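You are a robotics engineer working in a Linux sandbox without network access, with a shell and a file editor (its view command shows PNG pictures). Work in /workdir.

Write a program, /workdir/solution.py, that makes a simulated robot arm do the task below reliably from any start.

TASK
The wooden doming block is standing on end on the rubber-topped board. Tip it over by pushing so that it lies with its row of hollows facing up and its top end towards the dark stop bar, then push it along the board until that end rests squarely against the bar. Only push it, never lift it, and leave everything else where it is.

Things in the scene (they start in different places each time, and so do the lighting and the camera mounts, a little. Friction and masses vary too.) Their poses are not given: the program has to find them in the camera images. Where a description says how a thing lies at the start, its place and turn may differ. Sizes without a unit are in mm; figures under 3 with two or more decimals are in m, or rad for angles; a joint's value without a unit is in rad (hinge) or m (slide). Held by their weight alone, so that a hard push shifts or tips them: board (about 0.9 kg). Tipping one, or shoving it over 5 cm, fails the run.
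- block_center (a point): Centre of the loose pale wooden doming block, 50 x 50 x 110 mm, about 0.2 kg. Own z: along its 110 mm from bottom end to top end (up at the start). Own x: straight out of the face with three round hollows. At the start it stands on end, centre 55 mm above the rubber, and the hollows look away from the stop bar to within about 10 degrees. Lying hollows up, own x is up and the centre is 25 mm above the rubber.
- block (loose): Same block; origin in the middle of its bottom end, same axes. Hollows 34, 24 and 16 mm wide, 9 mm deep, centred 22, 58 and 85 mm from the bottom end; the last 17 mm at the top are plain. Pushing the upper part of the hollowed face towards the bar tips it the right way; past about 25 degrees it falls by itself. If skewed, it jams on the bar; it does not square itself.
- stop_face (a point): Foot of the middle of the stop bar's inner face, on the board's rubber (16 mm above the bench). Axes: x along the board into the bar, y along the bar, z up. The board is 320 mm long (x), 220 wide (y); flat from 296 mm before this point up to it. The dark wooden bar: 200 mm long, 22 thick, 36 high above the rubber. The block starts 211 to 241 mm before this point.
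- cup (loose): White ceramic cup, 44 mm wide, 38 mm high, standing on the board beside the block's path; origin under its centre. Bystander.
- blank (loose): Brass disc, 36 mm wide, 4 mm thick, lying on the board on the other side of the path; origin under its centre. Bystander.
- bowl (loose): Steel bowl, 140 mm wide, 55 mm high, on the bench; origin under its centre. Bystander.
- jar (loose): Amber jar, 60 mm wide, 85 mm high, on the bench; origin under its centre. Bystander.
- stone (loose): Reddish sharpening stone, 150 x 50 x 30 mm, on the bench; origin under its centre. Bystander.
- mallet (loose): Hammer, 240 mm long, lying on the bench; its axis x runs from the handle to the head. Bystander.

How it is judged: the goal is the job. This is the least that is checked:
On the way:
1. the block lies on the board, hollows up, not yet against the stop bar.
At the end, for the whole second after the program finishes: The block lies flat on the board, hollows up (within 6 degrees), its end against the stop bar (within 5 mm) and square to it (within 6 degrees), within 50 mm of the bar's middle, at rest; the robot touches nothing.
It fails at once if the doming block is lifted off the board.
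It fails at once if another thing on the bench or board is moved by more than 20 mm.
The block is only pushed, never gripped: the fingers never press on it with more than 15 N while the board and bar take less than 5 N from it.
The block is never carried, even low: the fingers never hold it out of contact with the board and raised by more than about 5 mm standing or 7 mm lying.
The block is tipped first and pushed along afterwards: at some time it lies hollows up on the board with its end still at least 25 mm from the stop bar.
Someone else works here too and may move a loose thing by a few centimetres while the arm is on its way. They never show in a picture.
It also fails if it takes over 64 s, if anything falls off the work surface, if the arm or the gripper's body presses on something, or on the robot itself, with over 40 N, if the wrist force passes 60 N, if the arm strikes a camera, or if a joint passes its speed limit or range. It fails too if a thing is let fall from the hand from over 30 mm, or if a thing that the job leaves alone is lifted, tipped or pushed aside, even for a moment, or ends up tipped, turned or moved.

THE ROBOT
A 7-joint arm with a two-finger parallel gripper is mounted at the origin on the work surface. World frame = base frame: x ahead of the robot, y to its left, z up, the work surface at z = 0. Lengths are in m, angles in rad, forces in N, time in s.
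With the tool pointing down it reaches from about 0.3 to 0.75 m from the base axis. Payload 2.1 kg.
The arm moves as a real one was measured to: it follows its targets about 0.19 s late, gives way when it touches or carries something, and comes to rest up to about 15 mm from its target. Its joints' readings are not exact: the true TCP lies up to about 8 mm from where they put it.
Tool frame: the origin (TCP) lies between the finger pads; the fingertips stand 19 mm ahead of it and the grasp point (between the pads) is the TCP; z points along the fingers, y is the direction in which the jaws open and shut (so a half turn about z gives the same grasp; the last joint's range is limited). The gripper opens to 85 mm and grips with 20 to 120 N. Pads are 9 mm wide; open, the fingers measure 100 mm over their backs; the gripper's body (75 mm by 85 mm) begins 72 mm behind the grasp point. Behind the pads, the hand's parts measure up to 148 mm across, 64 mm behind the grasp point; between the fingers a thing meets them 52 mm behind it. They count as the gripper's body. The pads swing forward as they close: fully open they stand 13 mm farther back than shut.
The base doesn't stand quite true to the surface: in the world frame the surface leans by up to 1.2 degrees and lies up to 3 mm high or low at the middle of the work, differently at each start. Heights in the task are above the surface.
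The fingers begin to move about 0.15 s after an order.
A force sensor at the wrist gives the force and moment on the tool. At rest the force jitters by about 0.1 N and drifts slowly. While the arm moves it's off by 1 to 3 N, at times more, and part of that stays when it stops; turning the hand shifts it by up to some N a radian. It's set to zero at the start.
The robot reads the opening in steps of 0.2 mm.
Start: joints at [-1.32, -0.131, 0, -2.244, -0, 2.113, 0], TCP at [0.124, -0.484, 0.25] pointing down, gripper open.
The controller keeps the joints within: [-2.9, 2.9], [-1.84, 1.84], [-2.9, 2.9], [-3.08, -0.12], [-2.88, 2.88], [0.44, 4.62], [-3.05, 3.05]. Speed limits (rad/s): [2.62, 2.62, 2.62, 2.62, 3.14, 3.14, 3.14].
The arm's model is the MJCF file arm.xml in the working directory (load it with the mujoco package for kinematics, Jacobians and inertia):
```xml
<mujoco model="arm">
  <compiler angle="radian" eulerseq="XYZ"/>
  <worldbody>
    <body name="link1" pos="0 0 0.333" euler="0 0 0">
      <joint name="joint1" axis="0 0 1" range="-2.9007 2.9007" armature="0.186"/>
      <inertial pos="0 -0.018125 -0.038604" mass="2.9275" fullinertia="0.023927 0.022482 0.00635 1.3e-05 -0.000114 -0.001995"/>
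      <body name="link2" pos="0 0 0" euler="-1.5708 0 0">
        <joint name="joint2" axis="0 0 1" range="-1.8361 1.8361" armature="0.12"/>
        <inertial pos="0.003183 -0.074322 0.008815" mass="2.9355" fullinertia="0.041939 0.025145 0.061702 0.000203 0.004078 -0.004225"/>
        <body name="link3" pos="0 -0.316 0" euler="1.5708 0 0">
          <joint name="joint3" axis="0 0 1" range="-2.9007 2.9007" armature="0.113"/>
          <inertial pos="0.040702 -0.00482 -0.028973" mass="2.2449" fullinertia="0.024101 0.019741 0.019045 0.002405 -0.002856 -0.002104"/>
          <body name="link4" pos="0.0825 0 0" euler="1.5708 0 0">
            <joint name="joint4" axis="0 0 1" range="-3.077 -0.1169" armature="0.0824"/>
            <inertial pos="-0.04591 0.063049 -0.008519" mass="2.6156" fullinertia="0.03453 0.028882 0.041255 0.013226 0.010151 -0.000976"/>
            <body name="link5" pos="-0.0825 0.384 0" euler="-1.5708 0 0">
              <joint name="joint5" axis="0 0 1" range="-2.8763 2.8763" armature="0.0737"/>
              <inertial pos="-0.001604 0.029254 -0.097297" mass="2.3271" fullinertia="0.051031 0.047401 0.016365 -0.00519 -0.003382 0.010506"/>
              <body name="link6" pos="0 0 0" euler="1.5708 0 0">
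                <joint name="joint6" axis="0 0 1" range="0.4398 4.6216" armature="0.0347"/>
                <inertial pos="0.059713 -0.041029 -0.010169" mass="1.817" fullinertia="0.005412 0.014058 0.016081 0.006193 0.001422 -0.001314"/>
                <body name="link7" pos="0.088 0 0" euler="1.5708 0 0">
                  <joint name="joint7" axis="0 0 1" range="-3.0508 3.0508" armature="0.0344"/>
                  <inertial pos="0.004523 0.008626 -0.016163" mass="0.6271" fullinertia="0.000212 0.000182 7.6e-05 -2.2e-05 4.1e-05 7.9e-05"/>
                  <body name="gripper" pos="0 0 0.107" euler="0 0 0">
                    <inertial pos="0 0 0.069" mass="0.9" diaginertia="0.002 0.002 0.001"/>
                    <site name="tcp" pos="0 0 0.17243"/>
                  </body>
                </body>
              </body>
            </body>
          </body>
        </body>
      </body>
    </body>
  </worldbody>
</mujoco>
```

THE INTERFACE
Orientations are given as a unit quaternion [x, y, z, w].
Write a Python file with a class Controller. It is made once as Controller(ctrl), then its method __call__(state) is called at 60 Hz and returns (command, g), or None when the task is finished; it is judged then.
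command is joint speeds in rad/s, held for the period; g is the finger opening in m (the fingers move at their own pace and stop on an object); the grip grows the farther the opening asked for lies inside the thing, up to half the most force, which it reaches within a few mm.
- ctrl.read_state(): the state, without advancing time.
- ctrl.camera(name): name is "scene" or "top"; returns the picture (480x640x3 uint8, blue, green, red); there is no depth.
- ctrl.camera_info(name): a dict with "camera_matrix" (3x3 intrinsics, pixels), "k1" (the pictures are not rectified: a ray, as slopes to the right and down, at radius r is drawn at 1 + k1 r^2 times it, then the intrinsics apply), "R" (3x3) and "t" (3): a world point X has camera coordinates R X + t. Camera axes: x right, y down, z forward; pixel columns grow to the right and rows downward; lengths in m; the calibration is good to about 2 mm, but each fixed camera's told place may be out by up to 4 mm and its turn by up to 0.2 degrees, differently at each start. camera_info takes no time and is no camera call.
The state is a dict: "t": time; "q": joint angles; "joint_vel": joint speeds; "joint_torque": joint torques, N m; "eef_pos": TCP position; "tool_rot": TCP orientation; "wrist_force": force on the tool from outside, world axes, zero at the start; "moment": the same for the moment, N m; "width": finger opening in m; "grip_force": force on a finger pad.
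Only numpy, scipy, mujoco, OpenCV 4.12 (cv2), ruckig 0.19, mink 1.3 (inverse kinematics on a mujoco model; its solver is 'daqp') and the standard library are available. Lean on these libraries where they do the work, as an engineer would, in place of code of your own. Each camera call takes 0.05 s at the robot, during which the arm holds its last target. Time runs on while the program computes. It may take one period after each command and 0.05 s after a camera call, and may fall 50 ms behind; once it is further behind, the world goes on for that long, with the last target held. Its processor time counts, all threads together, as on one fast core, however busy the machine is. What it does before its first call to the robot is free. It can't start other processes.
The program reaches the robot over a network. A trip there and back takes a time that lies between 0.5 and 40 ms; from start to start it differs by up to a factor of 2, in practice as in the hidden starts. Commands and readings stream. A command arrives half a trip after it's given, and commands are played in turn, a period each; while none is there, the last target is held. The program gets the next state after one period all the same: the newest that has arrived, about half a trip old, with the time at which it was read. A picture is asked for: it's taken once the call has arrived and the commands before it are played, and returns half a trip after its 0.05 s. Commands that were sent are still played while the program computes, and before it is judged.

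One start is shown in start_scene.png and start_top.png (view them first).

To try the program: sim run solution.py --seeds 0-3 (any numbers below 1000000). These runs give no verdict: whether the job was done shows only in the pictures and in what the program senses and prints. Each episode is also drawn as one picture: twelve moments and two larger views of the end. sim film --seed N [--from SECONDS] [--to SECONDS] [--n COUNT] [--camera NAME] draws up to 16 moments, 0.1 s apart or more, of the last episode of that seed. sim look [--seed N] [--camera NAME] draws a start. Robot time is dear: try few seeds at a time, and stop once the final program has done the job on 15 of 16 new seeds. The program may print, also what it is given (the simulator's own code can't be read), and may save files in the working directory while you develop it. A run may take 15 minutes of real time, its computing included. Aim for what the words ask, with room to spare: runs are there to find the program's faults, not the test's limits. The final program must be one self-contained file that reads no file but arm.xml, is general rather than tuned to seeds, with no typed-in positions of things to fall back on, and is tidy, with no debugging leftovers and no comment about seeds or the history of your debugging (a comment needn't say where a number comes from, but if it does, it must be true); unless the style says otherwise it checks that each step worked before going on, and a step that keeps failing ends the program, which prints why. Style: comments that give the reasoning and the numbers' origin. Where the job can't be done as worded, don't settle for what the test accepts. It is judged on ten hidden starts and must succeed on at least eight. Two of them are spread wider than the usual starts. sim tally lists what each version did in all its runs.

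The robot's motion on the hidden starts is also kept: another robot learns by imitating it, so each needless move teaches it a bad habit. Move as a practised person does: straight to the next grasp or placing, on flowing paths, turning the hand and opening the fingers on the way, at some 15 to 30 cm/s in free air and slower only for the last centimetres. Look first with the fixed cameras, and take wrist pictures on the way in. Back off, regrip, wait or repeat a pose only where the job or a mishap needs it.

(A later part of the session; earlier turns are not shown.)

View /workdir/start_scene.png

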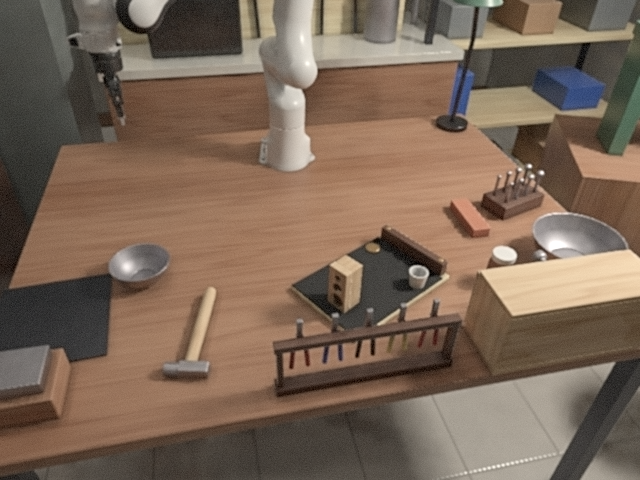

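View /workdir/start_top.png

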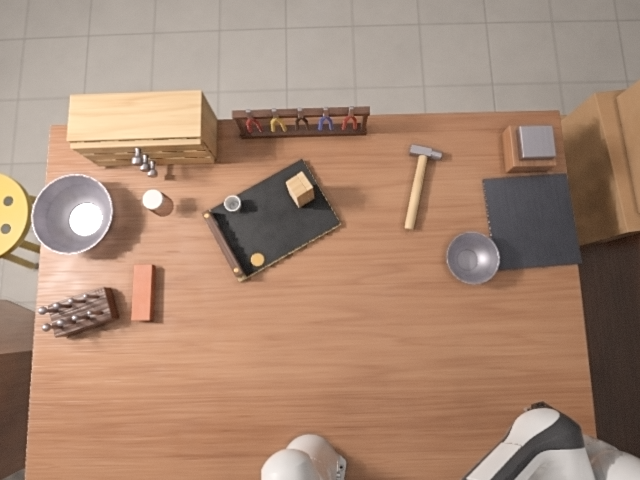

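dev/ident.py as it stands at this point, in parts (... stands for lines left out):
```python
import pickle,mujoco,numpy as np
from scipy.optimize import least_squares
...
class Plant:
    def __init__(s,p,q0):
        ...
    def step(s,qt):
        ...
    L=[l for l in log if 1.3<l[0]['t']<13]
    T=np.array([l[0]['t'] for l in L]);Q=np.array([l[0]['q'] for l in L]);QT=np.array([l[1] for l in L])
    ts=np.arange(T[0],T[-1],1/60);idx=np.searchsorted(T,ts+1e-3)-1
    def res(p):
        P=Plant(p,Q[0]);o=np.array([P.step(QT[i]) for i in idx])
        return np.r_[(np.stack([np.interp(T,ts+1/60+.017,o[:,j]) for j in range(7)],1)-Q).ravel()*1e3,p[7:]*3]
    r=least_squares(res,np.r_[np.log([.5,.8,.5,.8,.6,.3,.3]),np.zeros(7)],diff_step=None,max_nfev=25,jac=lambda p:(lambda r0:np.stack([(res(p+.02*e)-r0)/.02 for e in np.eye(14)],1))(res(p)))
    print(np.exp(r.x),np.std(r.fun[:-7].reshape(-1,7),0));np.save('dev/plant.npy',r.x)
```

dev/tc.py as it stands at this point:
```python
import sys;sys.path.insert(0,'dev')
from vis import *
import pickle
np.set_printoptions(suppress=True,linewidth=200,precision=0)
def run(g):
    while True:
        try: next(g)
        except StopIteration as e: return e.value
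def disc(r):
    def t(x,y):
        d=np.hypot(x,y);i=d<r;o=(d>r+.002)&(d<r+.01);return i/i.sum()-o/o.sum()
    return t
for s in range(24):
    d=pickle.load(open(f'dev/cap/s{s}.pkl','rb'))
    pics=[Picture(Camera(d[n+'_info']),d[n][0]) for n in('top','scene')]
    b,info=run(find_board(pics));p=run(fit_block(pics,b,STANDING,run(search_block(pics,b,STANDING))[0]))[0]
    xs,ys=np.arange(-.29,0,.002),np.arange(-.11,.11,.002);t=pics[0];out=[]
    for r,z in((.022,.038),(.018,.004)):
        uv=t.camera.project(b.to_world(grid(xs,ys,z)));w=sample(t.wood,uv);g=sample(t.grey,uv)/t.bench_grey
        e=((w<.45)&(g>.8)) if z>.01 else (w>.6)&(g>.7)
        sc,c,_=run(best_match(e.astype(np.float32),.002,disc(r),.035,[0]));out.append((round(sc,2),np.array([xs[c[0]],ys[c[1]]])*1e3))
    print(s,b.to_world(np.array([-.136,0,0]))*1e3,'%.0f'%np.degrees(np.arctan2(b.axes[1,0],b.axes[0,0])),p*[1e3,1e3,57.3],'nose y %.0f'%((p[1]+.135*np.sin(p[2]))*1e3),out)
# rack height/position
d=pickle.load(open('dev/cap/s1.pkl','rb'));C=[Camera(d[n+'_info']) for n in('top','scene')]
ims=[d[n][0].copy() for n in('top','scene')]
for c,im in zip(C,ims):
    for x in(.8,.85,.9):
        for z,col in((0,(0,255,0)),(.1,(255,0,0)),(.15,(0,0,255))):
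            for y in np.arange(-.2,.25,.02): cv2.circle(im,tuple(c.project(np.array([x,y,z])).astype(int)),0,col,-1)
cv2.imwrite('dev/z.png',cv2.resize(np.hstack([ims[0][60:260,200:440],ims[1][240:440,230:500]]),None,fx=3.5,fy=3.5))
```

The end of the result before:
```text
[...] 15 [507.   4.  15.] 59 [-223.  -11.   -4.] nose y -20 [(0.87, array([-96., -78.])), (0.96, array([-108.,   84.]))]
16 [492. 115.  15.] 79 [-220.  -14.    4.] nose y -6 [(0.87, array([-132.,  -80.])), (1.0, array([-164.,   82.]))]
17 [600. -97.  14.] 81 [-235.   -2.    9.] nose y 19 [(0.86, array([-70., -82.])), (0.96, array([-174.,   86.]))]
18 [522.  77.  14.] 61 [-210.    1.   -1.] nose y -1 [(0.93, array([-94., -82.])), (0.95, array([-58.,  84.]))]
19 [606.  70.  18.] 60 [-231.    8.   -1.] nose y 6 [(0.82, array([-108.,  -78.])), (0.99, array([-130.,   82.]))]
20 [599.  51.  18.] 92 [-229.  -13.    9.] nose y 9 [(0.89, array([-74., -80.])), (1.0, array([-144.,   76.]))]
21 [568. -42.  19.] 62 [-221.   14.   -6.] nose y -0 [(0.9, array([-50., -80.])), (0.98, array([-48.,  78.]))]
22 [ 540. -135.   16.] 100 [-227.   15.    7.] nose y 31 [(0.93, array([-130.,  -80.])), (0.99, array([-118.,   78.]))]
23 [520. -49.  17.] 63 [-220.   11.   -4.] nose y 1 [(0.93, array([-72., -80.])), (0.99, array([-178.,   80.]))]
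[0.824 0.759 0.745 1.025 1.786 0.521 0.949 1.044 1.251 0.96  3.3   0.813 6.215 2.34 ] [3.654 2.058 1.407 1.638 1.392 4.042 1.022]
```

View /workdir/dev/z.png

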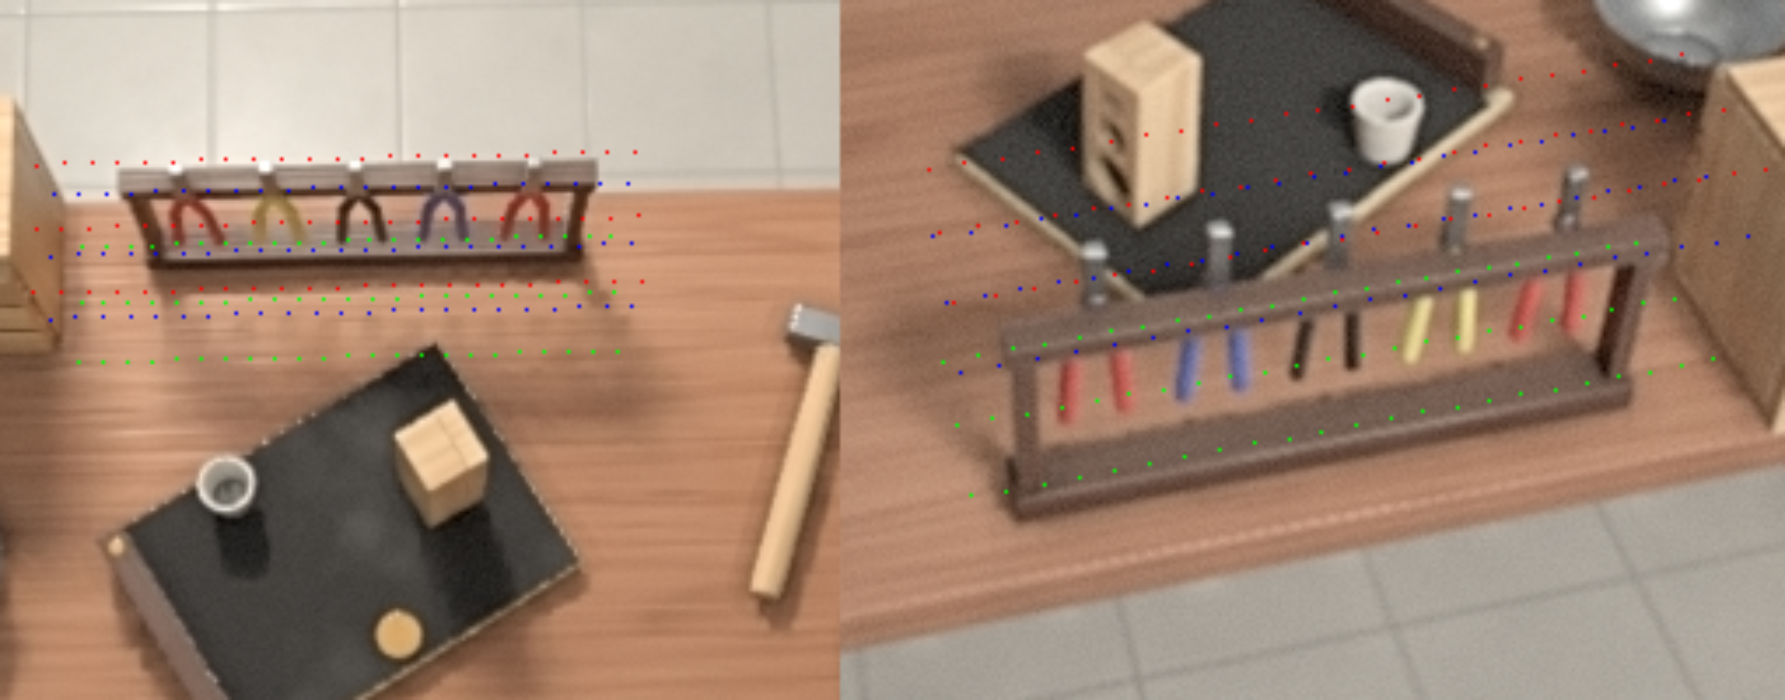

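```bash
cd /workdir; cat > solution.py <<'E'
"""Tip the doming block over and push it squarely against the stop bar.

The hand leans away from the bar with its fingers a little apart. The two fingertips then
touch the block on a line, so it turns with the hand instead of slewing, and the arm stays
out of the top camera's view of the block.

Lengths are in m, angles in rad. The board frame is the task's stop_face. A block pose is
(x, y, yaw) of the middle of its footprint in that frame; yaw 0 is square to the bar.
"""
from collections import deque, namedtuple

import cv2
import mink
import mujoco
import numpy as np
from scipy.interpolate import CubicHermiteSpline
from scipy.optimize import least_squares
from scipy.spatial.transform import Rotation

# Sizes given in the task.
PERIOD = 1 / 60
LAG = 0.19
FINGER_AHEAD = 0.019
RUBBER_Z = 0.016
BOARD_LENGTH, BOARD_HALF = 0.296, 0.110
SIDE, LONG = 0.050, 0.110
STANDING, LYING = np.array([SIDE, SIDE, LONG]), np.array([LONG, SIDE, SIDE])
HOLLOWS = ((0.022, 0.017), (0.058, 0.012), (0.085, 0.008))  # from the bottom end, radius
BYSTANDERS = {"cup": (0.022, 0.038), "blank": (0.018, 0.004)}  # radius, height

# Read off the pictures: the black sheet ends this far inside the board's outline.
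RUBBER_INSET = 0.0035

# Fingers 7.5 mm thick (100 mm over the backs, 85 between) then cover 11 to 18.5 mm on either
# side, so both meet a 50 mm face even if the hand is 14 mm off its middle.
OPENING = 0.022
# The leading edge of a leaning 9 mm pad is this far ahead of the fingertip's middle.
PAD_EDGE = 0.004
# High enough to tip rather than slide, low enough to stay on the face with 12 mm of error.
TIP_HEIGHT = 0.091
# Just under the middle of the lying block's end: the same error reaches neither rubber nor top.
PUSH_HEIGHT = 0.023
# Pushed through the middle of its end, the block turns about the point that is r^2 / 55 mm
# ahead of its centre, where r = 32 mm is the mean radius of its footprint.
STEER_POINT = 0.019

TRAVEL_SPEED, NEAR_SPEED, CONTACT_SPEED, CREEP_SPEED = 0.22, 0.11, 0.06, 0.012
# Sliding the block takes about 1.5 N (measured); as much again means it has met the bar.
SEATED_FORCE = 1.5
# Well above the sliding force plus the sensor's 3 N error in motion.
BLOCKED_FORCE = 10.0
TRIES = 3

Block = namedtuple("Block", "standing pose")


class Failure(Exception):
    """The job cannot go on."""


class Blocked(Exception):
    """The hand met something it should not have."""


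# ---------------------------------------------------------------- geometry

def rot_z(angle):
    c, s = np.cos(angle), np.sin(angle)
    return np.array([[c, -s, 0], [s, c, 0], [0, 0, 1.0]])


def wrap(angle):
    return (angle + np.pi) % (2 * np.pi) - np.pi


def grid(xs, ys, z):
    x, y = np.meshgrid(xs, ys, indexing="ij")
    return np.stack([x, y, np.full(x.shape, z)], -1)


class Frame:
    def __init__(self, origin, axes):
        self.origin, self.axes = origin, axes
        self.yaw = np.arctan2(axes[1, 0], axes[0, 0])

    def to_world(self, points):
        return np.asarray(points) @ self.axes.T + self.origin

    def from_world(self, points):
        return (points - self.origin) @ self.axes

    def at(self, pose):
        """The frame that lies at (x, y, yaw) in this one."""
        return Frame(self.to_world([pose[0], pose[1], 0]), self.axes @ rot_z(pose[2]))


def clearance(pose, length, bystanders):
    """Least distance from a footprint, `length` by SIDE, to the cup and the disc."""
    least = np.inf
    for name, centre in bystanders.items():
        local = (centre - pose[:2]) @ rot_z(pose[2])[:2, :2]
        outside = np.maximum(abs(local) - [length / 2, SIDE / 2], 0)
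        least = min(least, np.hypot(*outside) - BYSTANDERS[name][0])
    return least


def shifted(pose, ahead):
    return pose + ahead * np.array([np.cos(pose[2]), np.sin(pose[2]), 0])


# ---------------------------------------------------------------- vision

def sample(image, uv):
    flat = uv.reshape(-1, uv.shape[-2], 2).astype(np.float32)
    return cv2.remap(image, flat, None, cv2.INTER_LINEAR).reshape(uv.shape[:-1])


class Camera:
    def __init__(self, info):
        self.K, self.k1 = np.array(info["camera_matrix"]), info["k1"]
        self.R, self.t = np.array(info["R"]), np.array(info["t"])
        self.place = -self.R.T @ self.t
        self.shift = np.zeros(2)  # pixels; takes up the error of the told pose

    def project(self, points):
        p = points @ self.R.T + self.t
        ray = p[..., :2] / p[..., 2:]
        ray = ray * (1 + self.k1 * (ray**2).sum(-1, keepdims=True))
        return ray * self.K.diagonal()[:2] + self.K[:2, 2] + self.shift


class Picture:
    """Three maps of one picture.

    wood: red minus blue, 0 on rubber and 1 on the bench. Shadows hardly upset it, but it is
    blurred, so it serves to find things. grey: sharp, so it serves to place their edges; 1 on
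    the bench. clear: 0 where the arm may be in the way.
    """

    def __init__(self, camera, bgr, arm_spheres):
        self.camera = camera
        bench = camera.project(grid(np.linspace(0.3, 0.75, 30), np.linspace(-0.4, 0.4, 50), 0))
        self.clear = np.ones(bgr.shape[:2], np.float32)
        for centre, radius in arm_spheres:
            depth = camera.R[2] @ centre + camera.t[2]
            cv2.circle(self.clear, camera.project(centre).astype(int).tolist(),
                       int(camera.K[0, 0] * radius / depth) + 1, 0, -1)
        bench = bench[sample(self.clear, bench) > 0.5]
        grey = cv2.cvtColor(bgr, cv2.COLOR_BGR2GRAY).astype(np.float32)
        self.grey = grey / float(np.median(sample(grey, bench)))
        warmth = cv2.blur(bgr[..., 2].astype(np.float32) - bgr[..., 0], (3, 3))
        # The rubber covers about a sixth of the sampled area, the bench most of the rest.
        cold, warm = np.percentile(sample(warmth, bench), [4, 65]).tolist()
        self.wood = (warmth - cold) / (warm - cold)

    def edges(self, points, along, woodward, reach):
        """Find the rubber-to-wood edge within `reach` pixels of each point of a model outline.

        Returns the edge pixels, their normals, which were found and which could be seen.
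        """
        uv = self.camera.project(points)
        tangent = self.camera.project(points + 1e-3 * along) - uv
        tangent /= np.linalg.norm(tangent, axis=1, keepdims=True)
        normal = tangent[:, ::-1] * [1, -1]
        towards = self.camera.project(points + 1e-3 * woodward) - uv
        normal *= np.sign((towards * normal).sum(1, keepdims=True))
        steps = np.arange(-reach - 1, reach + 1.1, 0.25)
        line = uv[:, None] + steps[:, None] * normal[:, None]
        grey = sum(sample(self.grey, line + k * tangent[:, None]) for k in (-1, 0, 1)) / 3
        slope = grey[:, 8:] - grey[:, :-8]
        line, steps = line[:, 4:-4], steps[4:-4]
        before, after = (sample(self.wood, line + k * normal[:, None]) for k in (-3, 3))
        slope_here = slope * ((before < 0.45) & (after - before > 0.15))
        # Take the first clear rise out of the rubber: the strongest may be a shadow's edge or
        # a brighter face beyond it.
        floor = np.maximum(0.06, 0.25 * slope_here.max(1, keepdims=True))
        middle = slope_here[:, 1:-1]
        peaks = (middle > floor) & (middle >= slope[:, :-2]) & (middle > slope[:, 2:])
        first = steps[1:-1][peaks.argmax(1)]
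        weight = (abs(steps - first[:, None]) <= 0.5) * np.maximum(slope, 0) ** 4
        offset = (weight * steps).sum(1) / (weight.sum(1) + 1e-12)
        seen = sample(self.clear, line).min(1) > 0.5
        return uv + offset[:, None] * normal, normal, seen & peaks.any(1), seen


def best_match(evidence, step, outside, size, rim, angles=(0.0,)):
    """Slide and turn a shape over a map; `outside(x, y)` is the distance out of the shape.

    The score is the mean of the map inside the shape less half its mean in a rim round it.
    """
    span = np.arange(-int((size / 2 + rim) / step), int((size / 2 + rim) / step) + 1) * step
    cells = grid(span, span, 0)
    best = (-np.inf, None, None)
    for angle in angles:
        turned = cells @ rot_z(angle)
        out = outside(turned[..., 0], turned[..., 1])
        inside, ring = out < 0, (out >= 0) & (out < rim)
        kernel = (inside / inside.sum() - 0.5 * ring / ring.sum()).astype(np.float32)
        scores = cv2.filter2D(evidence.astype(np.float32), -1, kernel,
                              borderType=cv2.BORDER_CONSTANT)
        _, score, _, (col, row) = cv2.minMaxLoc(scores)
        if score > best[0]:
            best = (score, (row, col), angle)
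    return best


def match_rectangle(evidence, step, length, width, rim, angles):
    return best_match(evidence, step,
                      lambda x, y: np.maximum(abs(x) - length / 2, abs(y) - width / 2),
                      np.hypot(length, width), rim, angles)


def search_board(pictures):
    """Rough board frame, from the black rectangle in the top picture."""
    top, step = pictures[0], 0.008
    cells = grid(np.arange(0.15, 0.95, step), np.arange(-0.55, 0.55, step), RUBBER_Z)
    uv = top.camera.project(cells)
    rubber = (sample(top.wood, uv) < 0.35) & (sample(top.grey, uv) < 0.8)
    _, cell, yaw = match_rectangle(rubber, step, BOARD_LENGTH, 2 * BOARD_HALF, 0.02,
                                   np.radians(np.arange(0, 180, 4)))
    middle = Frame(cells[cell], rot_z(yaw))
    board = middle.at([BOARD_LENGTH / 2, 0, 0])
    # The block starts in the half that is away from the bar.
    if search_block(pictures, board, STANDING)[0] > -BOARD_LENGTH / 2:
        board = middle.at([-BOARD_LENGTH / 2, 0, np.pi])
    return board


def fit_board(pictures, rough):
    """Fit the rubber's three free edges in both pictures; returns the frame and its support.

    Height, lean and a shift of each camera's picture are fitted too, held by what the task
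    says about their sizes, so that afterwards both cameras agree about the board.
    """
    half, length = BOARD_HALF - RUBBER_INSET, BOARD_LENGTH - RUBBER_INSET
    xs, ys = np.linspace(-length + 0.01, -0.015, 36), np.linspace(-0.1, 0.1, 28)
    rim = np.vstack([grid(xs, [half], 0)[:, 0], grid(xs, [-half], 0)[:, 0],
                     grid([-length], ys, 0)[0]])
    outward = np.repeat([[0, 1, 0], [0, -1, 0], [-1, 0, 0]], [len(xs), len(xs), len(ys)], 0)
    along = np.cross(outward, [0, 0, 1])
    start = np.r_[rough.origin[:2], RUBBER_Z, rough.yaw, np.zeros(6)]
    spread = np.r_[0.02, 0.02, 0.002, 0.2, 0.01, 0.01, [1.5] * 4]

    def frame(x):
        for picture, shift in zip(pictures, x[6:].reshape(2, 2)):
            picture.camera.shift = shift
        return Frame(x[:3], Rotation.from_euler("zyx", x[3:6]).as_matrix())

    def misfit(x):
        points = frame(x).to_world(rim)
        errors = [((picture.camera.project(points) - uv) * normal).sum(1)[found]
                  for picture, (uv, normal, found, _) in zip(pictures, edges)]
        return np.concatenate(errors + [(x - start) / spread])

    x = start
    for reach in (6, 3, 2):
        board = frame(x)
        edges = [picture.edges(board.to_world(rim), along @ board.axes.T,
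                               outward @ board.axes.T, reach) for picture in pictures]
        fit = least_squares(misfit, x, loss="soft_l1", f_scale=0.7, x_scale=spread, max_nfev=6)
        x = fit.x
    return frame(x), (abs(fit.fun[:-len(x)]) < 1).sum() / (len(rim) * len(pictures))


def search_block(pictures, board, size):
    """Rough block pose: where a footprint is wood at every height, seen from every camera."""
    step = 0.004
    xs = np.arange(-BOARD_LENGTH, 0, step)
    ys = np.arange(-BOARD_HALF, BOARD_HALF, step)
    layers = []
    for z in np.linspace(0, size[2], 4):
        for picture in pictures:
            uv = picture.camera.project(board.to_world(grid(xs, ys, z)))
            wood = np.clip((sample(picture.wood, uv) - 0.15) / 0.3, 0, 1)
            layers.append(np.where(sample(picture.clear, uv) > 0.5, wood, np.nan))
    solid = np.nan_to_num(np.fmin.reduce(layers), nan=0.35)
    _, (row, col), yaw = match_rectangle(solid, step, size[0], size[1], 0.010,
                                         np.radians(np.arange(-42, 43, 6)))
    return np.array([xs[row], ys[col], yaw])


def outline(size, eye):
    """Points every 5 mm on the silhouette of a box, with tangents and inward directions."""
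    half, axes = size / 2, np.eye(3)
    middle = half * [0, 0, 1]
    eye = eye - middle
    points, along, inward = [], [], []
    for k, i, j in ((0, 1, 2), (1, 2, 0), (2, 0, 1)):
        foreshortening = np.hypot(eye[i], eye[j]) / np.linalg.norm(eye)
        spots = np.linspace(-1, 1, int(size[k] * foreshortening / 0.005) + 2)[1:-1]
        for a, b in ((-1, -1), (-1, 1), (1, -1), (1, 1)):
            # An edge is on the silhouette when just one of its two faces looks at the eye.
            if (a * eye[i] > half[i]) != (b * eye[j] > half[j]):
                edge = a * half[i] * axes[i] + b * half[j] * axes[j]
                points += [middle + edge + s * half[k] * axes[k] for s in spots]
                along += [axes[k]] * len(spots)
                inward += [-a * axes[i] - b * axes[j]] * len(spots)
    return np.array(points), np.array(along), np.array(inward)


def fit_block(pictures, board, size, rough):
    """Fit the block's silhouette; returns the pose and the share of visible edge that fits."""
    def misfit(pose):
        frame = board.at(pose)
        errors = [((picture.camera.project(frame.to_world(points)) - uv) * normal).sum(1)[found]
                  for picture, points, uv, normal, found, _ in edges]
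        return np.concatenate(errors + [(pose - rough) / [0.02, 0.02, 0.3]])

    pose = rough
    for reach in (4, 3, 2):
        frame, edges = board.at(pose), []
        for picture in pictures:
            points, along, inward = outline(size, frame.from_world(picture.camera.place))
            edges.append((picture, points, *picture.edges(
                frame.to_world(points), along @ frame.axes.T, inward @ frame.axes.T, reach)))
        fit = least_squares(misfit, pose, loss="cauchy", f_scale=0.7,
                            x_scale=[0.002, 0.002, 0.05], max_nfev=6)
        pose = fit.x
    # Under 30 points (15 cm of edge) do not fix a pose, however well they fit.
    return pose, (abs(fit.fun[:-3]) < 1).sum() / max(sum(e[-1].sum() for e in edges), 30)


def hollows_up(pictures, frame):
    """Whether the top face is clearly darker at the hollows than beside them."""
    ratios = []
    for picture in pictures:
        for place, radius in HOLLOWS:
            span = np.linspace(-0.4, 0.4, 3) * radius
            hollow, land = (picture.camera.project(frame.to_world(
                grid(place - LONG / 2 + span, ys, SIDE))) for ys in (span, [-0.021, 0.021]))
            if sample(picture.clear, hollow).min() > 0.5:
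                ratios.append(np.median(sample(picture.grey, hollow))
                              / np.median(sample(picture.grey, land)))
    return len(ratios) > 0 and np.mean(ratios) < 0.85


def find_block(pictures, board, expect_standing):
    for standing in (expect_standing, not expect_standing):
        size = STANDING if standing else LYING
        pose, support = fit_block(pictures, board, size, search_block(pictures, board, size))
        if support > 0.55 and (standing or hollows_up(pictures, board.at(pose))):
            return Block(standing, pose)
    return None


def find_bystanders(top, board):
    """Centres of the white cup and the brass disc, as far as the top picture shows them."""
    step, centres = 0.002, {}
    xs, ys = np.arange(-BOARD_LENGTH, 0, step), np.arange(-BOARD_HALF, BOARD_HALF, step)
    for name, (radius, height) in BYSTANDERS.items():
        uv = top.camera.project(board.to_world(grid(xs, ys, height)))
        bright = np.where(sample(top.grey, uv) > 0.7, 1.0, 0.0)
        like = bright * ((sample(top.wood, uv) < 0.5) == (name == "cup"))
        # Doubling the map and subtracting the best a larger patch could score is not needed:
        like[sample(top.clear, uv) < 0.5] = 0
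        score, (row, col), _ = best_match(like, step, lambda x, y: np.hypot(x, y) - radius,
                                          2 * radius, 0.008)
        if score > 0.72:
            centres[name] = np.array([xs[row], ys[col]])
    return centres


# ---------------------------------------------------------------- arm

def tool_axes(yaw, tilt, roll):
    """Hand that pushes along `yaw`, leaning back by `tilt` and sideways by `roll`."""
    return Rotation.from_euler("ZXY", [yaw, roll, -tilt]).as_matrix() @ np.diag([-1.0, 1, -1])


class Arm:
    """Plays a smooth path of hand poses: fingertip (x, y, z), yaw, tilt and roll."""

    # Joint friction leaves the arm several mm off its target. These gains on the error against
    # the path LAG ago take that out, and were checked for stability on a model fitted to the arm.
    GAIN, INTEGRAL_GAIN, MOST_TRIM = 0.8, 3.0, 0.08
    MOST_SPEED = 1.8  # rad/s, two thirds of the slowest joint's limit
    # Rough hull for masking pictures, matched to them: body, two end points, radius.
    HULL = (("link4", (0, 0, 0), (-0.0825, 0.12, 0), 0.09),
            ("link5", (0, 0, -0.26), (0, 0.075, -0.10), 0.062),
            ("link5", (0, 0.075, -0.10), (0, 0.075, 0), 0.062),
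            ("link6", (0, 0, 0), (0.088, 0, 0), 0.065),
            ("link7", (0, 0, -0.03), (0, 0, 0.19), 0.052),
            ("gripper", (0, 0.035, 0.10), (0, 0.03, 0.135), 0.025),
            ("gripper", (0, -0.035, 0.10), (0, -0.03, 0.135), 0.025),
            ("gripper", (0, 0.02, 0.15), (0, 0.015, 0.187), 0.009),
            ("gripper", (0, -0.02, 0.15), (0, -0.015, 0.187), 0.009))

    def __init__(self, model, state):
        self.model, self.data = model, mujoco.MjData(model)
        self.target = np.array(state["q"])
        self.trim = np.zeros(7)
        self.ik = mink.Configuration(model, self.target)
        self.tasks = [mink.FrameTask("tcp", "site", 1.0, 0.5), mink.PostureTask(model, 1e-3)]
        self.tasks[1].set_target(self.target)
        self.limits = [mink.ConfigurationLimit(model, min_distance_from_limits=0.1)]
        self.clock, self.lead = state["t"], 0.0
        self.history = deque([(self.clock, self.target)], maxlen=40)
        self.rest_at(self.measured(state))

    @staticmethod
    def measured(state):
        axes = Rotation.from_quat(state["tool_rot"]).as_matrix()
        yaw, roll, tilt = Rotation.from_matrix(axes @ np.diag([-1.0, 1, -1])).as_euler("ZXY")
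        return np.r_[state["eef_pos"] + FINGER_AHEAD * axes[:, 2], yaw, -tilt, roll]

    def spheres(self, q):
        self.data.qpos[:] = q
        mujoco.mj_kinematics(self.model, self.data)
        return [(body.xpos + body.xmat.reshape(3, 3) @ point, radius)
                for name, a, b, radius in self.HULL for body in [self.data.body(name)]
                for point in np.linspace(a, b, 6)]

    def rest_at(self, pose):
        self.path = CubicHermiteSpline([self.clock - 1, self.clock], [pose, pose], np.zeros((2, 6)))

    def pose(self, derivative=0):
        return self.path(min(self.clock, self.path.x[-1]), derivative)

    def plan(self, waypoints):
        """Carry on from the present motion through (pose, velocity, mean speed) waypoints.

        Returns the times at which they are passed.
        """
        times, poses, velocities = [self.clock], [self.pose()], [self.pose(1)]
        for pose, velocity, speed in waypoints:
            change = pose - poses[-1]
            change[3] = wrap(change[3])
            # A turn of the hand takes time too: about 1 rad/s on average.
            times.append(times[-1] + max(np.linalg.norm(change[:3]) / speed,
                                         abs(change[3:]).max(), 3 * PERIOD))
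            poses.append(poses[-1] + change)
            velocities.append(velocity)
        self.path = CubicHermiteSpline(times, poses, velocities)
        return times[1:]

    def command(self, state):
        # The target is held during a picture. The path's clock gets ahead a little before one
        # (lead) and catches up after it, so the arm's own lag carries it through the gap.
        behind = state["t"] + self.lead - self.clock
        self.clock += np.clip(PERIOD + 0.3 * behind, 0.5 * PERIOD, 2 * PERIOD)
        pose = self.pose()
        axes = tool_axes(*pose[3:])
        self.tasks[0].set_target(mink.SE3.from_rotation_and_translation(
            mink.SO3.from_matrix(axes), pose[:3] - FINGER_AHEAD * axes[:, 2]))
        self.ik.integrate_inplace(
            mink.solve_ik(self.ik, self.tasks, PERIOD, "daqp", 1e-6, limits=self.limits), PERIOD)
        self.history.append((self.clock, self.ik.q))

        times, joints = map(np.array, zip(*self.history))
        error = np.array([np.interp(state["t"] - LAG, times, q) for q in joints.T]) - state["q"]
        self.trim = np.clip(self.trim + self.INTEGRAL_GAIN * PERIOD * error,
                            -self.MOST_TRIM, self.MOST_TRIM)
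        speeds = (self.ik.q + self.GAIN * error + self.trim - self.target) / PERIOD
        speeds /= max(1, abs(speeds).max() / self.MOST_SPEED)
        self.target = self.target + speeds * PERIOD
        return speeds


def choose_lean(point, yaw):
    """Tilt and roll for pushing at `point`: 35 degrees back, less where that is out of reach."""
    for tilt, roll in np.radians([(35, 0), (35, 6), (32, 11), (28, 15), (22, 17), (15, 18)]):
        roll *= np.sign(np.sin(np.arctan2(point[1], point[0]) - yaw))  # towards the base
        z = tool_axes(yaw, tilt, roll)[:, 2]
        # From arm.xml: the shoulder is 0.333 up; the wrist centre is 0.298 behind the fingertips
        # and 0.088 to one side, and can get 0.72 from the shoulder with the elbow straight.
        offset = point - 0.298 * z - [0, 0, 0.333]
        if np.hypot(offset @ z, np.linalg.norm(np.cross(offset, z)) - 0.088) < 0.67:
            break
    return tilt, roll


# ---------------------------------------------------------------- the job

def steering_path(pose, bystanders):
    """Poses of the lying block along the gentlest curve that squares it before the bar.

    The curve keeps off the cup and the disc and ends near enough to the bar's middle.
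    """
    start = shifted(pose, STEER_POINT)
    # The last 20 mm are left straight: the fingers may meet the block 10 mm early or late.
    room = max(-(LONG / 2 - STEER_POINT) - start[0] - 0.020, 0.010)
    best = (np.inf, None)
    for length in (room, 0.7 * room):
        s = np.linspace(0, length, 7)
        for end in start[1] + length * (np.tan(pose[2]) / 2 + np.linspace(-0.3, 0.3, 25)):
            curve = CubicHermiteSpline([0, length], [start[1], end], [np.tan(pose[2]), 0])
            path = [shifted(np.array([start[0] + x, y, np.arctan(slope)]), -STEER_POINT)
                    for x, y, slope in zip(s, curve(s), curve(s, 1))]
            swept = path[2:] + [np.array([x, end, 0])
                                for x in np.linspace(path[-1][0], -LONG / 2, 3)]
            tight = max(0.010 - min(clearance(p, LONG, bystanders) for p in swept), 0)
            off_middle = max(abs(end) - 0.025, 0)
            # Bending on a 0.1 m radius costs as much as 5 mm too little clearance.
            cost = ((0.1 * abs(curve(s, 2)).max()) ** 2 + (tight / 0.005) ** 2
                    + (off_middle / 0.010) ** 2)
            best = min(best, (cost, path), key=lambda candidate: candidate[0])
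    return best[1]


def gap_to_bar(pose):
    """Distance of the middle of the lying block's end from the bar."""
    return -shifted(pose, LONG / 2)[0]


class Controller:
    def __init__(self, ctrl):
        cv2.setNumThreads(1)
        model = mujoco.MjModel.from_xml_path("arm.xml")
        self.ctrl = ctrl
        self.cameras = {name: Camera(ctrl.camera_info(name)) for name in ("top", "scene")}
        self.state = ctrl.read_state()
        self.arm = Arm(model, self.state)
        self.forces = deque(maxlen=60)
        self.board = self.block = self.lean = self.hand_seen = None
        self.bystanders = {}
        self.job = self.run()

    def __call__(self, state):
        self.state = state
        self.forces.append(state["wrist_force"])
        try:
            next(self.job)
        except StopIteration:
            return None
        except Failure as why:
            print("Stopped:", why)
            return None
        return self.arm.command(self.state), OPENING

    def run(self):
        self.survey()
        yield
        self.arm.clock = self.state["t"]  # the first look's time is not to be caught up
        yield from self.repeat(self.tip, lambda: not self.block.standing,
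                               "the block does not tip over")
        yield from self.repeat(self.push, self.seated,
                               "the block does not come to rest squarely against the bar")
        print(f"Done: gap {gap_to_bar(self.block.pose) * 1e3:.1f} mm, "
              f"skew {np.degrees(self.block.pose[2]):.1f} degrees, "
              f"{self.block.pose[1] * 1e3:.0f} mm from the bar's middle.")

    def repeat(self, step, worked, complaint):
        for _ in range(TRIES):
            try:
                yield from step()
            except Blocked:
                print("The hand was blocked; backing off.")
                self.arm.rest_at(Arm.measured(self.state))
                yield from self.withdraw()
            if worked():
                return
        raise Failure(complaint)

    def seated(self):
        """The task allows 5 mm, 6 degrees and 50 mm; the rest is left for the camera's error."""
        pose = self.block.pose
        return (not self.block.standing and gap_to_bar(pose) < 0.0035
                and abs(pose[2]) < np.radians(3.5) and abs(pose[1]) < 0.046)

    # ------------------------------------------------------------ sensing

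    def picture(self, name):
        before = self.state
        bgr = self.ctrl.camera(name)
        self.state = self.ctrl.read_state()
        self.hand_seen = Arm.measured(before)
        self.hand_seen[:3] = (self.hand_seen[:3] + Arm.measured(self.state)[:3]) / 2
        return Picture(self.cameras[name], bgr, self.arm.spheres(self.state["q"]))

    def survey(self):
        for _ in range(TRIES):
            pictures = [self.picture(name) for name in self.cameras]
            self.board, support = fit_board(pictures, search_board(pictures))
            self.block = find_block(pictures[:1], self.board, True)
            if support > 0.5 and self.block and self.block.standing:
                self.bystanders = find_bystanders(pictures[0], self.board)
                return
        raise Failure("the board with the block standing on it was not found")

    def look(self, expect_standing):
        """Find the block again without stopping; returns whether it was seen."""
        self.arm.lead = 0.05
        yield from self.follow(self.arm.clock + 5 * PERIOD, guarded=False)
        self.arm.lead = 0.0
        pictures = [self.picture("top")]
        block = find_block(pictures, self.board, expect_standing)
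        self.bystanders.update(find_bystanders(pictures[0], self.board))
        if block is None:
            pictures.append(self.picture("scene"))
            block = find_block(pictures, self.board, expect_standing)
        self.block = block or self.block
        return block is not None

    def resistance(self, samples):
        """Force against pushing towards the bar, as the median of the latest samples."""
        return -np.median(np.array(self.forces)[-samples:] @ self.board.axes[:, 0])

    # ------------------------------------------------------------ moving

    def follow(self, until, guarded=True):
        while self.arm.clock < until:
            if guarded and np.linalg.norm(np.mean(list(self.forces)[-3:], 0)) > BLOCKED_FORCE:
                raise Blocked
            yield

    def waypoint(self, pose, ahead, height, mean_speed, velocity=(0, 0)):
        """Fingertips' leading edge `ahead` of a pose on the board; velocity is (ahead, up)."""
        frame = self.board.at(pose)
        hand = np.r_[frame.to_world([ahead - PAD_EDGE, 0, height]), frame.yaw, self.lean]
        return hand, np.r_[frame.axes @ [velocity[0], 0, velocity[1]], 0, 0, 0], mean_speed

    def hand_on_board(self, hand):
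        """A hand pose as (x, y, yaw) of the fingertips' leading edge, and their height."""
        x, y, z = self.board.from_world(hand[:3])
        return shifted(np.array([x, y, wrap(hand[3] - self.board.yaw)]), PAD_EDGE), z

    def tip(self):
        """Sweep in behind the standing block and push its top past the balance."""
        face = -SIDE / 2
        for _ in range(2 * TRIES):
            pose = self.block.pose
            run_in = self.board.at(pose)
            self.lean = choose_lean(run_in.to_world([face - 0.05, 0, TIP_HEIGHT]), run_in.yaw)
            far = np.linalg.norm(self.arm.pose()[:3] - run_in.origin) > 0.25
            times = self.arm.plan([
                self.waypoint(pose, face - 0.05, TIP_HEIGHT + 0.008,
                              TRAVEL_SPEED if far else CONTACT_SPEED,
                              (NEAR_SPEED, -0.03) if far else (0.04, 0)),
                self.waypoint(pose, face - 0.01, TIP_HEIGHT, 0.08, (CONTACT_SPEED, 0)),
                # The touched spot rises 12 mm as it swings over the far bottom edge, and is
                # 25 degrees round about 8 mm short of that edge.
                self.waypoint(pose, face + 0.035, TIP_HEIGHT + 0.009, CONTACT_SPEED,
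                              (CONTACT_SPEED, 0.005)),
                self.waypoint(pose, SIDE / 2 + 0.010, TIP_HEIGHT + 0.009, 0.045)])
            if not (yield from self.moved_before(pose, (times[0] - 0.7, times[0], times[1] - 0.1))):
                break
            if not self.block.standing:
                return
        else:
            raise Failure("the block keeps being moved")
        yield from self.follow(times[-1])
        # Start back while the block falls, and see how it lies before going down behind it.
        times = self.arm.plan([self.waypoint(pose, 0.005, 0.080, 0.06, (-0.04, -0.08))])
        yield from self.follow(times[0] - 5 * PERIOD)
        if not (yield from self.look(False)):
            yield from self.withdraw()

    def moved_before(self, pose, times):
        """Look at each of the times; returns True as soon as the block is not at `pose`."""
        for time in times:
            if time < self.arm.clock:
                continue
            yield from self.follow(time - 5 * PERIOD)
            yield from self.look(True)
            change = self.block.pose - pose
            if not self.block.standing or np.hypot(*change[:2]) > 0.005 or abs(change[2]) > 0.08:
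                return True
        return False

    def push(self):
        """Go down behind the lying block, steer it square and slide it up to the bar."""
        if self.block.standing:
            raise Failure("the block is standing again")
        pose, rear = self.block.pose, -LONG / 2
        path = steering_path(pose, self.bystanders)
        waypoints = [self.waypoint(pose, rear - 0.024, PUSH_HEIGHT + 0.018, 0.085, (0, -0.075)),
                     self.waypoint(pose, rear - 0.006, PUSH_HEIGHT, CONTACT_SPEED, (0.05, 0))]
        hands = np.array([self.waypoint(p, rear, PUSH_HEIGHT, 0)[0] for p in path])
        steps = np.gradient(np.c_[hands[:, :3], np.unwrap(hands[:, 3]), hands[:, 4:]], axis=0)
        waypoints += [(hand, 0.05 * step / np.linalg.norm(step[:3]), 0.05)
                      for hand, step in zip(hands[1:-1], steps[1:-1])]
        waypoints.append(self.waypoint(path[-1], rear, PUSH_HEIGHT, 0.045, (0.04, 0)))
        end = np.array([-LONG, path[-1][1], 0])
        times = self.arm.plan(waypoints + self.seating(end))
        yield from self.follow(times[len(waypoints) - 1] - 0.2)

        # The block now rides on the fingers, so one picture tells where the hand must be for
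        # the block to be seated, free of the errors of both the cameras and the joints.
        if (yield from self.look(False)):
            hand, _ = self.hand_on_board(self.hand_seen)
            rear_end = shifted(self.block.pose, rear)
            miss = hand - rear_end
            if self.block.standing or np.hypot(*miss[:2]) > 0.022 or abs(miss[2]) > 0.2:
                print("The block is not following the fingers; backing off.")
                yield from self.withdraw()
                return
            end += [miss[0], -(LONG / 2 + STEER_POINT) * miss[2], miss[2]]
            times = self.arm.plan(self.seating(end))
        yield from self.follow(times[-2])
        sliding = self.resistance(45)
        while self.arm.clock < times[-1] + LAG and self.resistance(5) < sliding + SEATED_FORCE:
            yield
        yield from self.withdraw()

    def seating(self, end):
        """Waypoints that creep from 4 mm before the hand's expected end to 6 mm past it."""
        creep_from = max(-0.004, self.hand_on_board(self.arm.pose())[0][0] - end[0] + 0.002)
        return [self.waypoint(end, creep_from, PUSH_HEIGHT, 0.03, (CREEP_SPEED, 0)),
                self.waypoint(end, max(0.006, creep_from + 0.002), PUSH_HEIGHT, 0.8 * CREEP_SPEED)]

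    def withdraw(self):
        """Back off level, so as not to drag the block up, then rise and look at the result."""
        pose, height = self.hand_on_board(self.arm.pose())
        times = self.arm.plan([self.waypoint(pose, -0.020, height + 0.003, 0.06, (-0.11, 0.05)),
                               self.waypoint(pose, -0.060, max(height + 0.01, 0.075), 0.10)])
        yield from self.follow(times[-1], guarded=False)
        for _ in range(TRIES):
            if (yield from self.look(self.block.standing)):
                return
        raise Failure("the block is neither standing nor lying hollows up on the board")
E
sed -i '/Doubling the map/d' solution.py
cat > dev/mock.py <<'E'
# offline: fitted arm model + kinematic stand-in for the block; checks tracking, reach and limits
import sys;sys.path[:0]=['.','dev']
import numpy as np,mujoco,pickle,solution as S
from ident import Plant
from scipy.spatial.transform import Rotation
np.set_printoptions(suppress=True,linewidth=200,precision=2)
def sim(cx,cy,yaw,pose,delay=1,hold=4,verbose=False,P=None):
    q0=np.array([-1.32,-.131,0,-2.244,0,2.113,0]);pl=Plant(np.load('dev/plant.npy') if P is None else P,q0)
    d=pickle.load(open('dev/cap/s1.pkl','rb'))
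    class C:
        t=0;qt=q0.copy();H=[];L=[]
        def st(s):
            mujoco.mj_kinematics(pl.m,pl.d)
            return dict(t=s.t,q=pl.d.qpos.copy(),eef_pos=pl.d.site_xpos[0].copy(),tool_rot=Rotation.from_matrix(pl.d.site_xmat[0].reshape(3,3)).as_quat(),wrist_force=np.zeros(3))
        def step(s):
            pl.step(s.qt);s.t+=1/60;s.H.append(s.st())
        def read_state(s): return s.H[max(-1-delay,-len(s.H))] if s.H else s.st()
        def camera_info(s,n): return d[n+'_info']
    c=C()
    class K(S.Controller):
        def survey(s):
            s.board=S.Frame(np.array([cx,cy,.016]),S.rot_z(yaw)).at([.136,0,0]);s.block=S.Block(True,np.array(pose))
        def look(s,st):
            s.arm.lead=.05
            yield from s.follow(s.arm.clock+5/60);s.arm.lead=0
            for _ in range(hold):c.step()
            s.state=c.read_state();s.hand_seen=S.Arm.measured(s.state);h,z=s.hand_on_board(s.hand_seen)
            if not st:
                if s.block.standing: s.block=S.Block(False,S.shifted(s.block.pose,.08))
                elif z<.04: s.block=S.Block(False,S.shifted(h,.055))
                else: s.block=S.Block(False,np.array([-.055,0,0]))
            return True
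    k=K(c);R=[]
    while True:
        o=k(c.read_state())
        if o is None:break
        c.qt=c.qt+o[0]/60;c.step();R.append(np.r_[k.arm.clock,k.arm.pose()])
    R=np.array(R);T=np.array([h['t'] for h in c.H]);X=np.array([S.Arm.measured(h) for h in c.H]);Q=np.array([h['q'] for h in c.H])
    E=(X[:,:3]-np.stack([np.interp(T-S.LAG,R[:,0],R[:,j]) for j in(1,2,3)],1))@k.board.axes*1e3
    V=np.linalg.norm(np.gradient(X[:,:3],T,axis=0),axis=1);B=k.board.from_world(X[:,:3])*1e3
    if verbose:
        for i in range(0,len(T),6):print('%.2f'%T[i],B[i].round(),E[i].round(1),'%.3f'%V[i],np.degrees(X[i,3]-yaw).round(1))
    near=B[:,2]<105
    print(cx,cy,round(np.degrees(yaw)),'T %.1f'%T[-1],'lean',np.degrees(k.lean).round(),'err',abs(E[near]).max(0),'vmax %.2f'%V.max(),'margin',np.minimum(Q-pl.m.jnt_range[:,0],pl.m.jnt_range[:,1]-Q).min(0),'qd %.2f'%abs(np.diff(Q,axis=0)*60).max())
if __name__=='__main__':
    sim(.57,-.08,1.6,[-.225,.01,.15],verbose=True)
    sim(.57,-.08,1.6,[-.225,.01,.15],delay=3,hold=6)
    for cx in(.45,.68):
        for cy in(-.18,.18):
            for y in(45,135): sim(cx,cy,np.radians(y),[-.24,0,np.sign(y-90)*.17])
E
python dev/mock.py
```

```text
Done: gap -0.0 mm, skew 0.0 degrees, 0 mm from the bar's middle.
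0.02 [-527.  458.  215.] [0. 0. 0.] 0.000 12.7
0.12 [-527.  458.  215.] [ 0. -0. -0.] 0.000 12.7
0.22 [-527.  458.  215.] [-0.  0.  0.] 0.002 12.7
0.32 [-526.  457.  215.] [-0.2  1.9  0.4] 0.027 12.8
0.42 [-524.  452.  214.] [0.2 4.9 0.7] 0.088 13.0
0.52 [-519.  441.  211.] [1.7 4.9 0.5] 0.166 12.9
0.62 [-513.  422.  209.] [3.1 1.9 0.8] 0.216 12.8
0.72 [-506.  401.  206.] [ 3.6 -1.2  1.7] 0.232 12.7
0.82 [-500.  379.  202.] [ 3.1 -2.1  2.3] 0.235 12.5
0.92 [-493.  356.  197.] [ 2.  -0.8  2.1] 0.247 12.2
1.02 [-486.  332.  191.] [1.  0.8 1.5] 0.274 11.9
1.12 [-477.  305.  185.] [0.6 1.2 0.9] 0.305 11.6
1.22 [-466.  276.  178.] [1.1 0.5 0.7] 0.325 11.3
1.32 [-455.  246.  172.] [ 2.  -0.5  0.7] 0.327 11.1
1.42 [-443.  217.  165.] [ 2.5 -0.6  0.7] 0.319 10.8
1.52 [-431.  189.  159.] [2.3 0.3 0.4] 0.309 10.5
1.62 [-420.  161.  151.] [ 1.6  1.5 -0.3] 0.303 10.3
1.72 [-408.  134.  144.] [ 1.3  1.6 -1. ] 0.319 10.0
1.82 [-395.  107.  136.] [ 1.5  1.1 -2.3] 0.286 9.7
1.92 [-383.   84.  128.] [ 1.2  2.6 -3.7] 0.259 9.6
2.02 [-371.   63.  122.] [ 0.7  3.7 -3.8] 0.242 9.4
2.12 [-358.   44.  116.] [ 0.7  4.1 -3.6] 0.226 9.2
2.22 [-345.   28.  110.] [ 1.2  4.  -4.4] 0.207 9.1
2.32 [-333.   15.  104.] [ 1.6  3.5 -6.1] 0.180 9.0
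2.42 [-321.    5.   98.] [ 1.7  2.8 -7.7] 0.147 8.9
2.52 [-310.    0.   94.] [ 0.8  2.  -6.9] 0.094 8.9
2.62 [-303.   -3.   94.] [-3.3 -2.  -4. ] 0.071 8.9
2.72 [-296.   -5.   92.] [-5.7 -4.6 -3.2] 0.086 8.8
2.82 [-287.   -3.   89.] [-4.8 -4.4 -4.1] 0.107 8.7
2.92 [-277.   -0.   88.] [-2.  -2.7 -4.5] 0.096 8.6
3.02 [-269.    2.   88.] [-0.7 -1.2 -3. ] 0.070 8.7
3.12 [-264.    4.   90.] [-1.1 -0.3 -0.7] 0.058 8.6
3.22 [-258.    5.   92.] [-1.8  0.1  0.7] 0.056 8.6
3.32 [-253.    6.   93.] [-2.   0.3  0.5] 0.061 8.6
3.42 [-246.    7.   93.] [-1.4  0.2 -0.7] 0.066 8.5
3.52 [-240.    8.   94.] [-0.6 -0.  -1.6] 0.066 8.6
3.62 [-234.    9.   96.] [-0.2 -0.1 -1.7] 0.063 8.6
3.72 [-228.   10.   98.] [-0.3  0.  -0.9] 0.061 8.6
3.82 [-222.   11.  100.] [-0.6  0.3  0.1] 0.059 8.6
3.92 [-217.   12.  101.] [-0.8  0.5  0.5] 0.061 8.6
4.02 [-211.   13.  101.] [-0.8  0.6  0.2] 0.063 8.6
4.12 [-204.   14.  100.] [-0.6  0.6 -0.5] 0.059 8.6
4.22 [-199.   14.   99.] [-0.2  0.6 -0.9] 0.045 8.6
4.32 [-196.   15.   99.] [-0.2  0.8 -0.7] 0.025 8.6
4.42 [-195.   16.  100.] [-0.4  1.1 -0.1] 0.006 8.6
4.52 [-195.   16.  100.] [0.9 1.1 0.5] 0.005 8.6
4.62 [-196.   15.  100.] [3.9 1.7 1.4] 0.022 8.5
4.72 [-199.   16.   99.] [6.5 3.1 2.9] 0.047 8.2
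4.82 [-205.   15.   97.] [7.3 2.8 4.5] 0.076 7.7
4.92 [-212.   13.   92.] [6.6 1.5 4.7] 0.099 7.4
5.02 [-219.   11.   84.] [5.1 1.2 3.8] 0.103 7.3
5.12 [-223.   11.   76.] [2.6 1.2 0.1] 0.097 7.5
5.22 [-226.   11.   67.] [1.9 1.2 0.1] 0.084 7.7
5.32 [-227.   10.   59.] [1.1 0.8 0.8] 0.082 7.9
5.42 [-228.   10.   51.] [0.4 0.8 1.2] 0.083 8.1
5.52 [-228.   10.   43.] [0.2 0.7 1.1] 0.077 8.2
5.62 [-226.    9.   35.] [ 0.3 -0.3  0.9] 0.071 8.3
5.72 [-223.    8.   29.] [-0.6 -2.3  0.6] 0.065 8.4
5.82 [-219.    7.   25.] [-1.7 -3.7 -0.2] 0.062 8.6
5.92 [-214.    8.   21.] [-2.6 -3.8 -2.3] 0.062 8.8
6.02 [-210.   10.   18.] [-2.8 -2.9 -5.2] 0.057 8.9
6.12 [-205.   12.   17.] [-2.9 -1.7 -6. ] 0.055 9.0
6.22 [-200.   14.   19.] [-2.4 -1.4 -4.4] 0.061 8.7
6.32 [-194.   16.   21.] [-1.7 -1.3 -2. ] 0.062 8.0
6.42 [-189.   18.   23.] [-0.9 -1.1 -0.3] 0.059 7.1
6.52 [-183.   20.   23.] [-0.4 -0.5 -0.1] 0.055 6.0
6.62 [-179.   23.   22.] [-0.5  0.2 -0.9] 0.050 4.9
6.72 [-174.   25.   21.] [-1.   0.8 -1.7] 0.047 3.9
6.82 [-170.   26.   21.] [-1.2  0.9 -2. ] 0.051 2.8
6.92 [-165.   27.   21.] [-0.9  0.8 -1.7] 0.051 1.8
7.02 [-160.   28.   22.] [-0.8  0.5 -1.1] 0.047 0.9
7.12 [-156.   29.   22.] [-0.7  0.5 -0.5] 0.045 0.1
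7.22 [-152.   31.   23.] [-0.6  0.9 -0.3] 0.042 -0.6
7.32 [-148.   32.   23.] [-0.7  1.3 -0.3] 0.038 -1.2
7.42 [-144.   32.   23.] [-1.   1.6 -0.3] 0.035 -1.6
7.52 [-141.   32.   23.] [-1.2  1.6 -0.2] 0.032 -1.8
7.62 [-138.   32.   23.] [-1.6  1.5  0. ] 0.030 -1.8
7.72 [-135.   32.   23.] [-1.9  1.6  0.2] 0.027 -1.7
7.82 [-132.   32.   23.] [-2.3  1.7  0.3] 0.026 -1.5
7.92 [-129.   31.   23.] [-2.2  1.6  0.2] 0.031 -1.3
8.02 [-126.   31.   23.] [-1.5  1.3  0.2] 0.034 -1.0
8.12 [-123.   30.   23.] [-0.5  0.8  0.2] 0.031 -0.7
8.22 [-120.   29.   23.] [0.2 0.5 0.2] 0.021 -0.4
8.32 [-119.   29.   23.] [0.2 0.4 0.3] 0.012 -0.2
8.42 [-118.   29.   23.] [-0.2  0.3  0.3] 0.008 -0.2
8.52 [-117.   29.   23.] [-0.7  0.3  0.3] 0.009 -0.1
8.62 [-116.   29.   23.] [-0.9  0.3 -0. ] 0.013 -0.0
8.72 [-115.   29.   23.] [-0.8  0.4 -0.4] 0.015 0.0
8.82 [-113.   29.   22.] [-0.5  0.3 -0.6] 0.016 0.1
8.92 [-112.   29.   22.] [-0.2  0.1 -0.5] 0.014 0.1
9.02 [-110.   29.   23.] [-0.  -0.  -0.2] 0.010 0.1
9.12 [-110.   29.   23.] [-0.2  0.1  0. ] 0.007 0.1
9.22 [-109.   29.   23.] [-0.4  0.2  0.1] 0.004 0.1
9.32 [-109.   29.   23.] [-0.5  0.3  0.1] 0.003 0.0
9.42 [-108.   29.   23.] [-0.4  0.3 -0. ] 0.002 0.0
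9.52 [-108.   29.   23.] [-0.2  0.3 -0.1] 0.001 0.0
9.62 [-108.   29.   23.] [-0.3  0.2 -0.1] 0.002 0.0
9.72 [-108.   29.   23.] [1.2 0.1 0.3] 0.006 -0.0
9.82 [-110.   29.   23.] [4.5 0.3 0.4] 0.037 -0.2
9.92 [-116.   29.   24.] [ 7.6  0.4 -0.2] 0.075 -0.6
10.02 [-125.   28.   29.] [ 9.3 -0.2 -0.4] 0.132 -1.0
10.12 [-138.   28.   38.] [ 6.3 -0.6 -0.1] 0.172 -1.1
10.22 [-151.   28.   49.] [ 1.4 -0.2  0.7] 0.165 -1.1
10.32 [-161.   29.   60.] [-1.5  0.3  1. ] 0.122 -0.9
10.42 [-165.   29.   68.] [-0.9  0.2  0.7] 0.073 -0.7
10.52 [-166.   28.   73.] [ 1.4 -0.1 -0. ] 0.036 -0.4
0.57 -0.08 92 T 10.6 lean [35. -0.] err [9.29 4.75 7.76] vmax 0.33 margin [1.58 1.01 2.5  0.83 2.4  1.15 2.2 ] qd 0.84
Done: gap -0.0 mm, skew 0.0 degrees, 0 mm from the bar's middle.
0.57 -0.08 92 T 10.6 lean [35. -0.] err [12.09  5.32 11.  ] vmax 0.35 margin [1.58 1.   2.5  0.83 2.4  1.14 2.2 ] qd 0.81
Done: gap -0.0 mm, skew 0.0 degrees, 0 mm from the bar's middle.
0.45 -0.18 45 T 9.5 lean [35. -0.] err [9.95 5.96 7.02] vmax 0.31 margin [1.58 1.56 2.51 0.5  1.78 1.55 2.08] qd 1.26
Done: gap -0.0 mm, skew 0.0 degrees, 0 mm from the bar's middle.
0.45 -0.18 135 T 10.6 lean [ 15. -18.] err [ 8.63  3.1  10.85] vmax 0.35 margin [1.58 1.05 2.48 0.7  2.51 1.32 2.92] qd 0.90
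Done: gap -0.0 mm, skew 0.0 degrees, 0 mm from the bar's middle.
0.45 0.18 45 T 10.9 lean [35. -0.] err [201.37 112.05 152.93] vmax 0.72 margin [0.7  0.32 0.36 0.05 0.25 0.73 1.94] qd 1.95
Done: gap -0.0 mm, skew 0.0 degrees, 0 mm from the bar's middle.
0.45 0.18 135 T 11.5 lean [35. -0.] err [9.02 4.69 8.9 ] vmax 0.34 margin [1.58 1.   2.29 0.78 2.56 1.06 2.33] qd 0.89
Done: gap -0.0 mm, skew 0.0 degrees, 0 mm from the bar's middle.
0.68 -0.18 45 T 10.4 lean [35. -0.] err [7.54 7.08 5.78] vmax 0.32 margin [1.58 1.1  2.57 0.83 2.03 1.54 1.65] qd 0.96
Done: gap -0.0 mm, skew 0.0 degrees, 0 mm from the bar's middle.
0.68 -0.18 135 T 11.5 lean [ 15. -18.] err [408.35 312.93  92.75] vmax 2.92 margin [-0.01  0.33  0.04  0.03  0.13  0.03  0.85] qd 2.08
Done: gap -0.0 mm, skew 0.0 degrees, 0 mm from the bar's middle.
0.68 0.18 45 T 11.4 lean [35. -0.] err [10.18  6.11  6.17] vmax 0.31 margin [1.58 1.18 2.19 0.34 1.31 1.45 1.36] qd 0.95
Done: gap -0.0 mm, skew 0.0 degrees, 0 mm from the bar's middle.
0.68 0.18 135 T 22.5 lean [ 15. -18.] err [229.2  254.7  126.99] vmax 3.48 margin [-0.01  0.34  0.    0.36  0.51  0.01  0.01] qd 2.55
```

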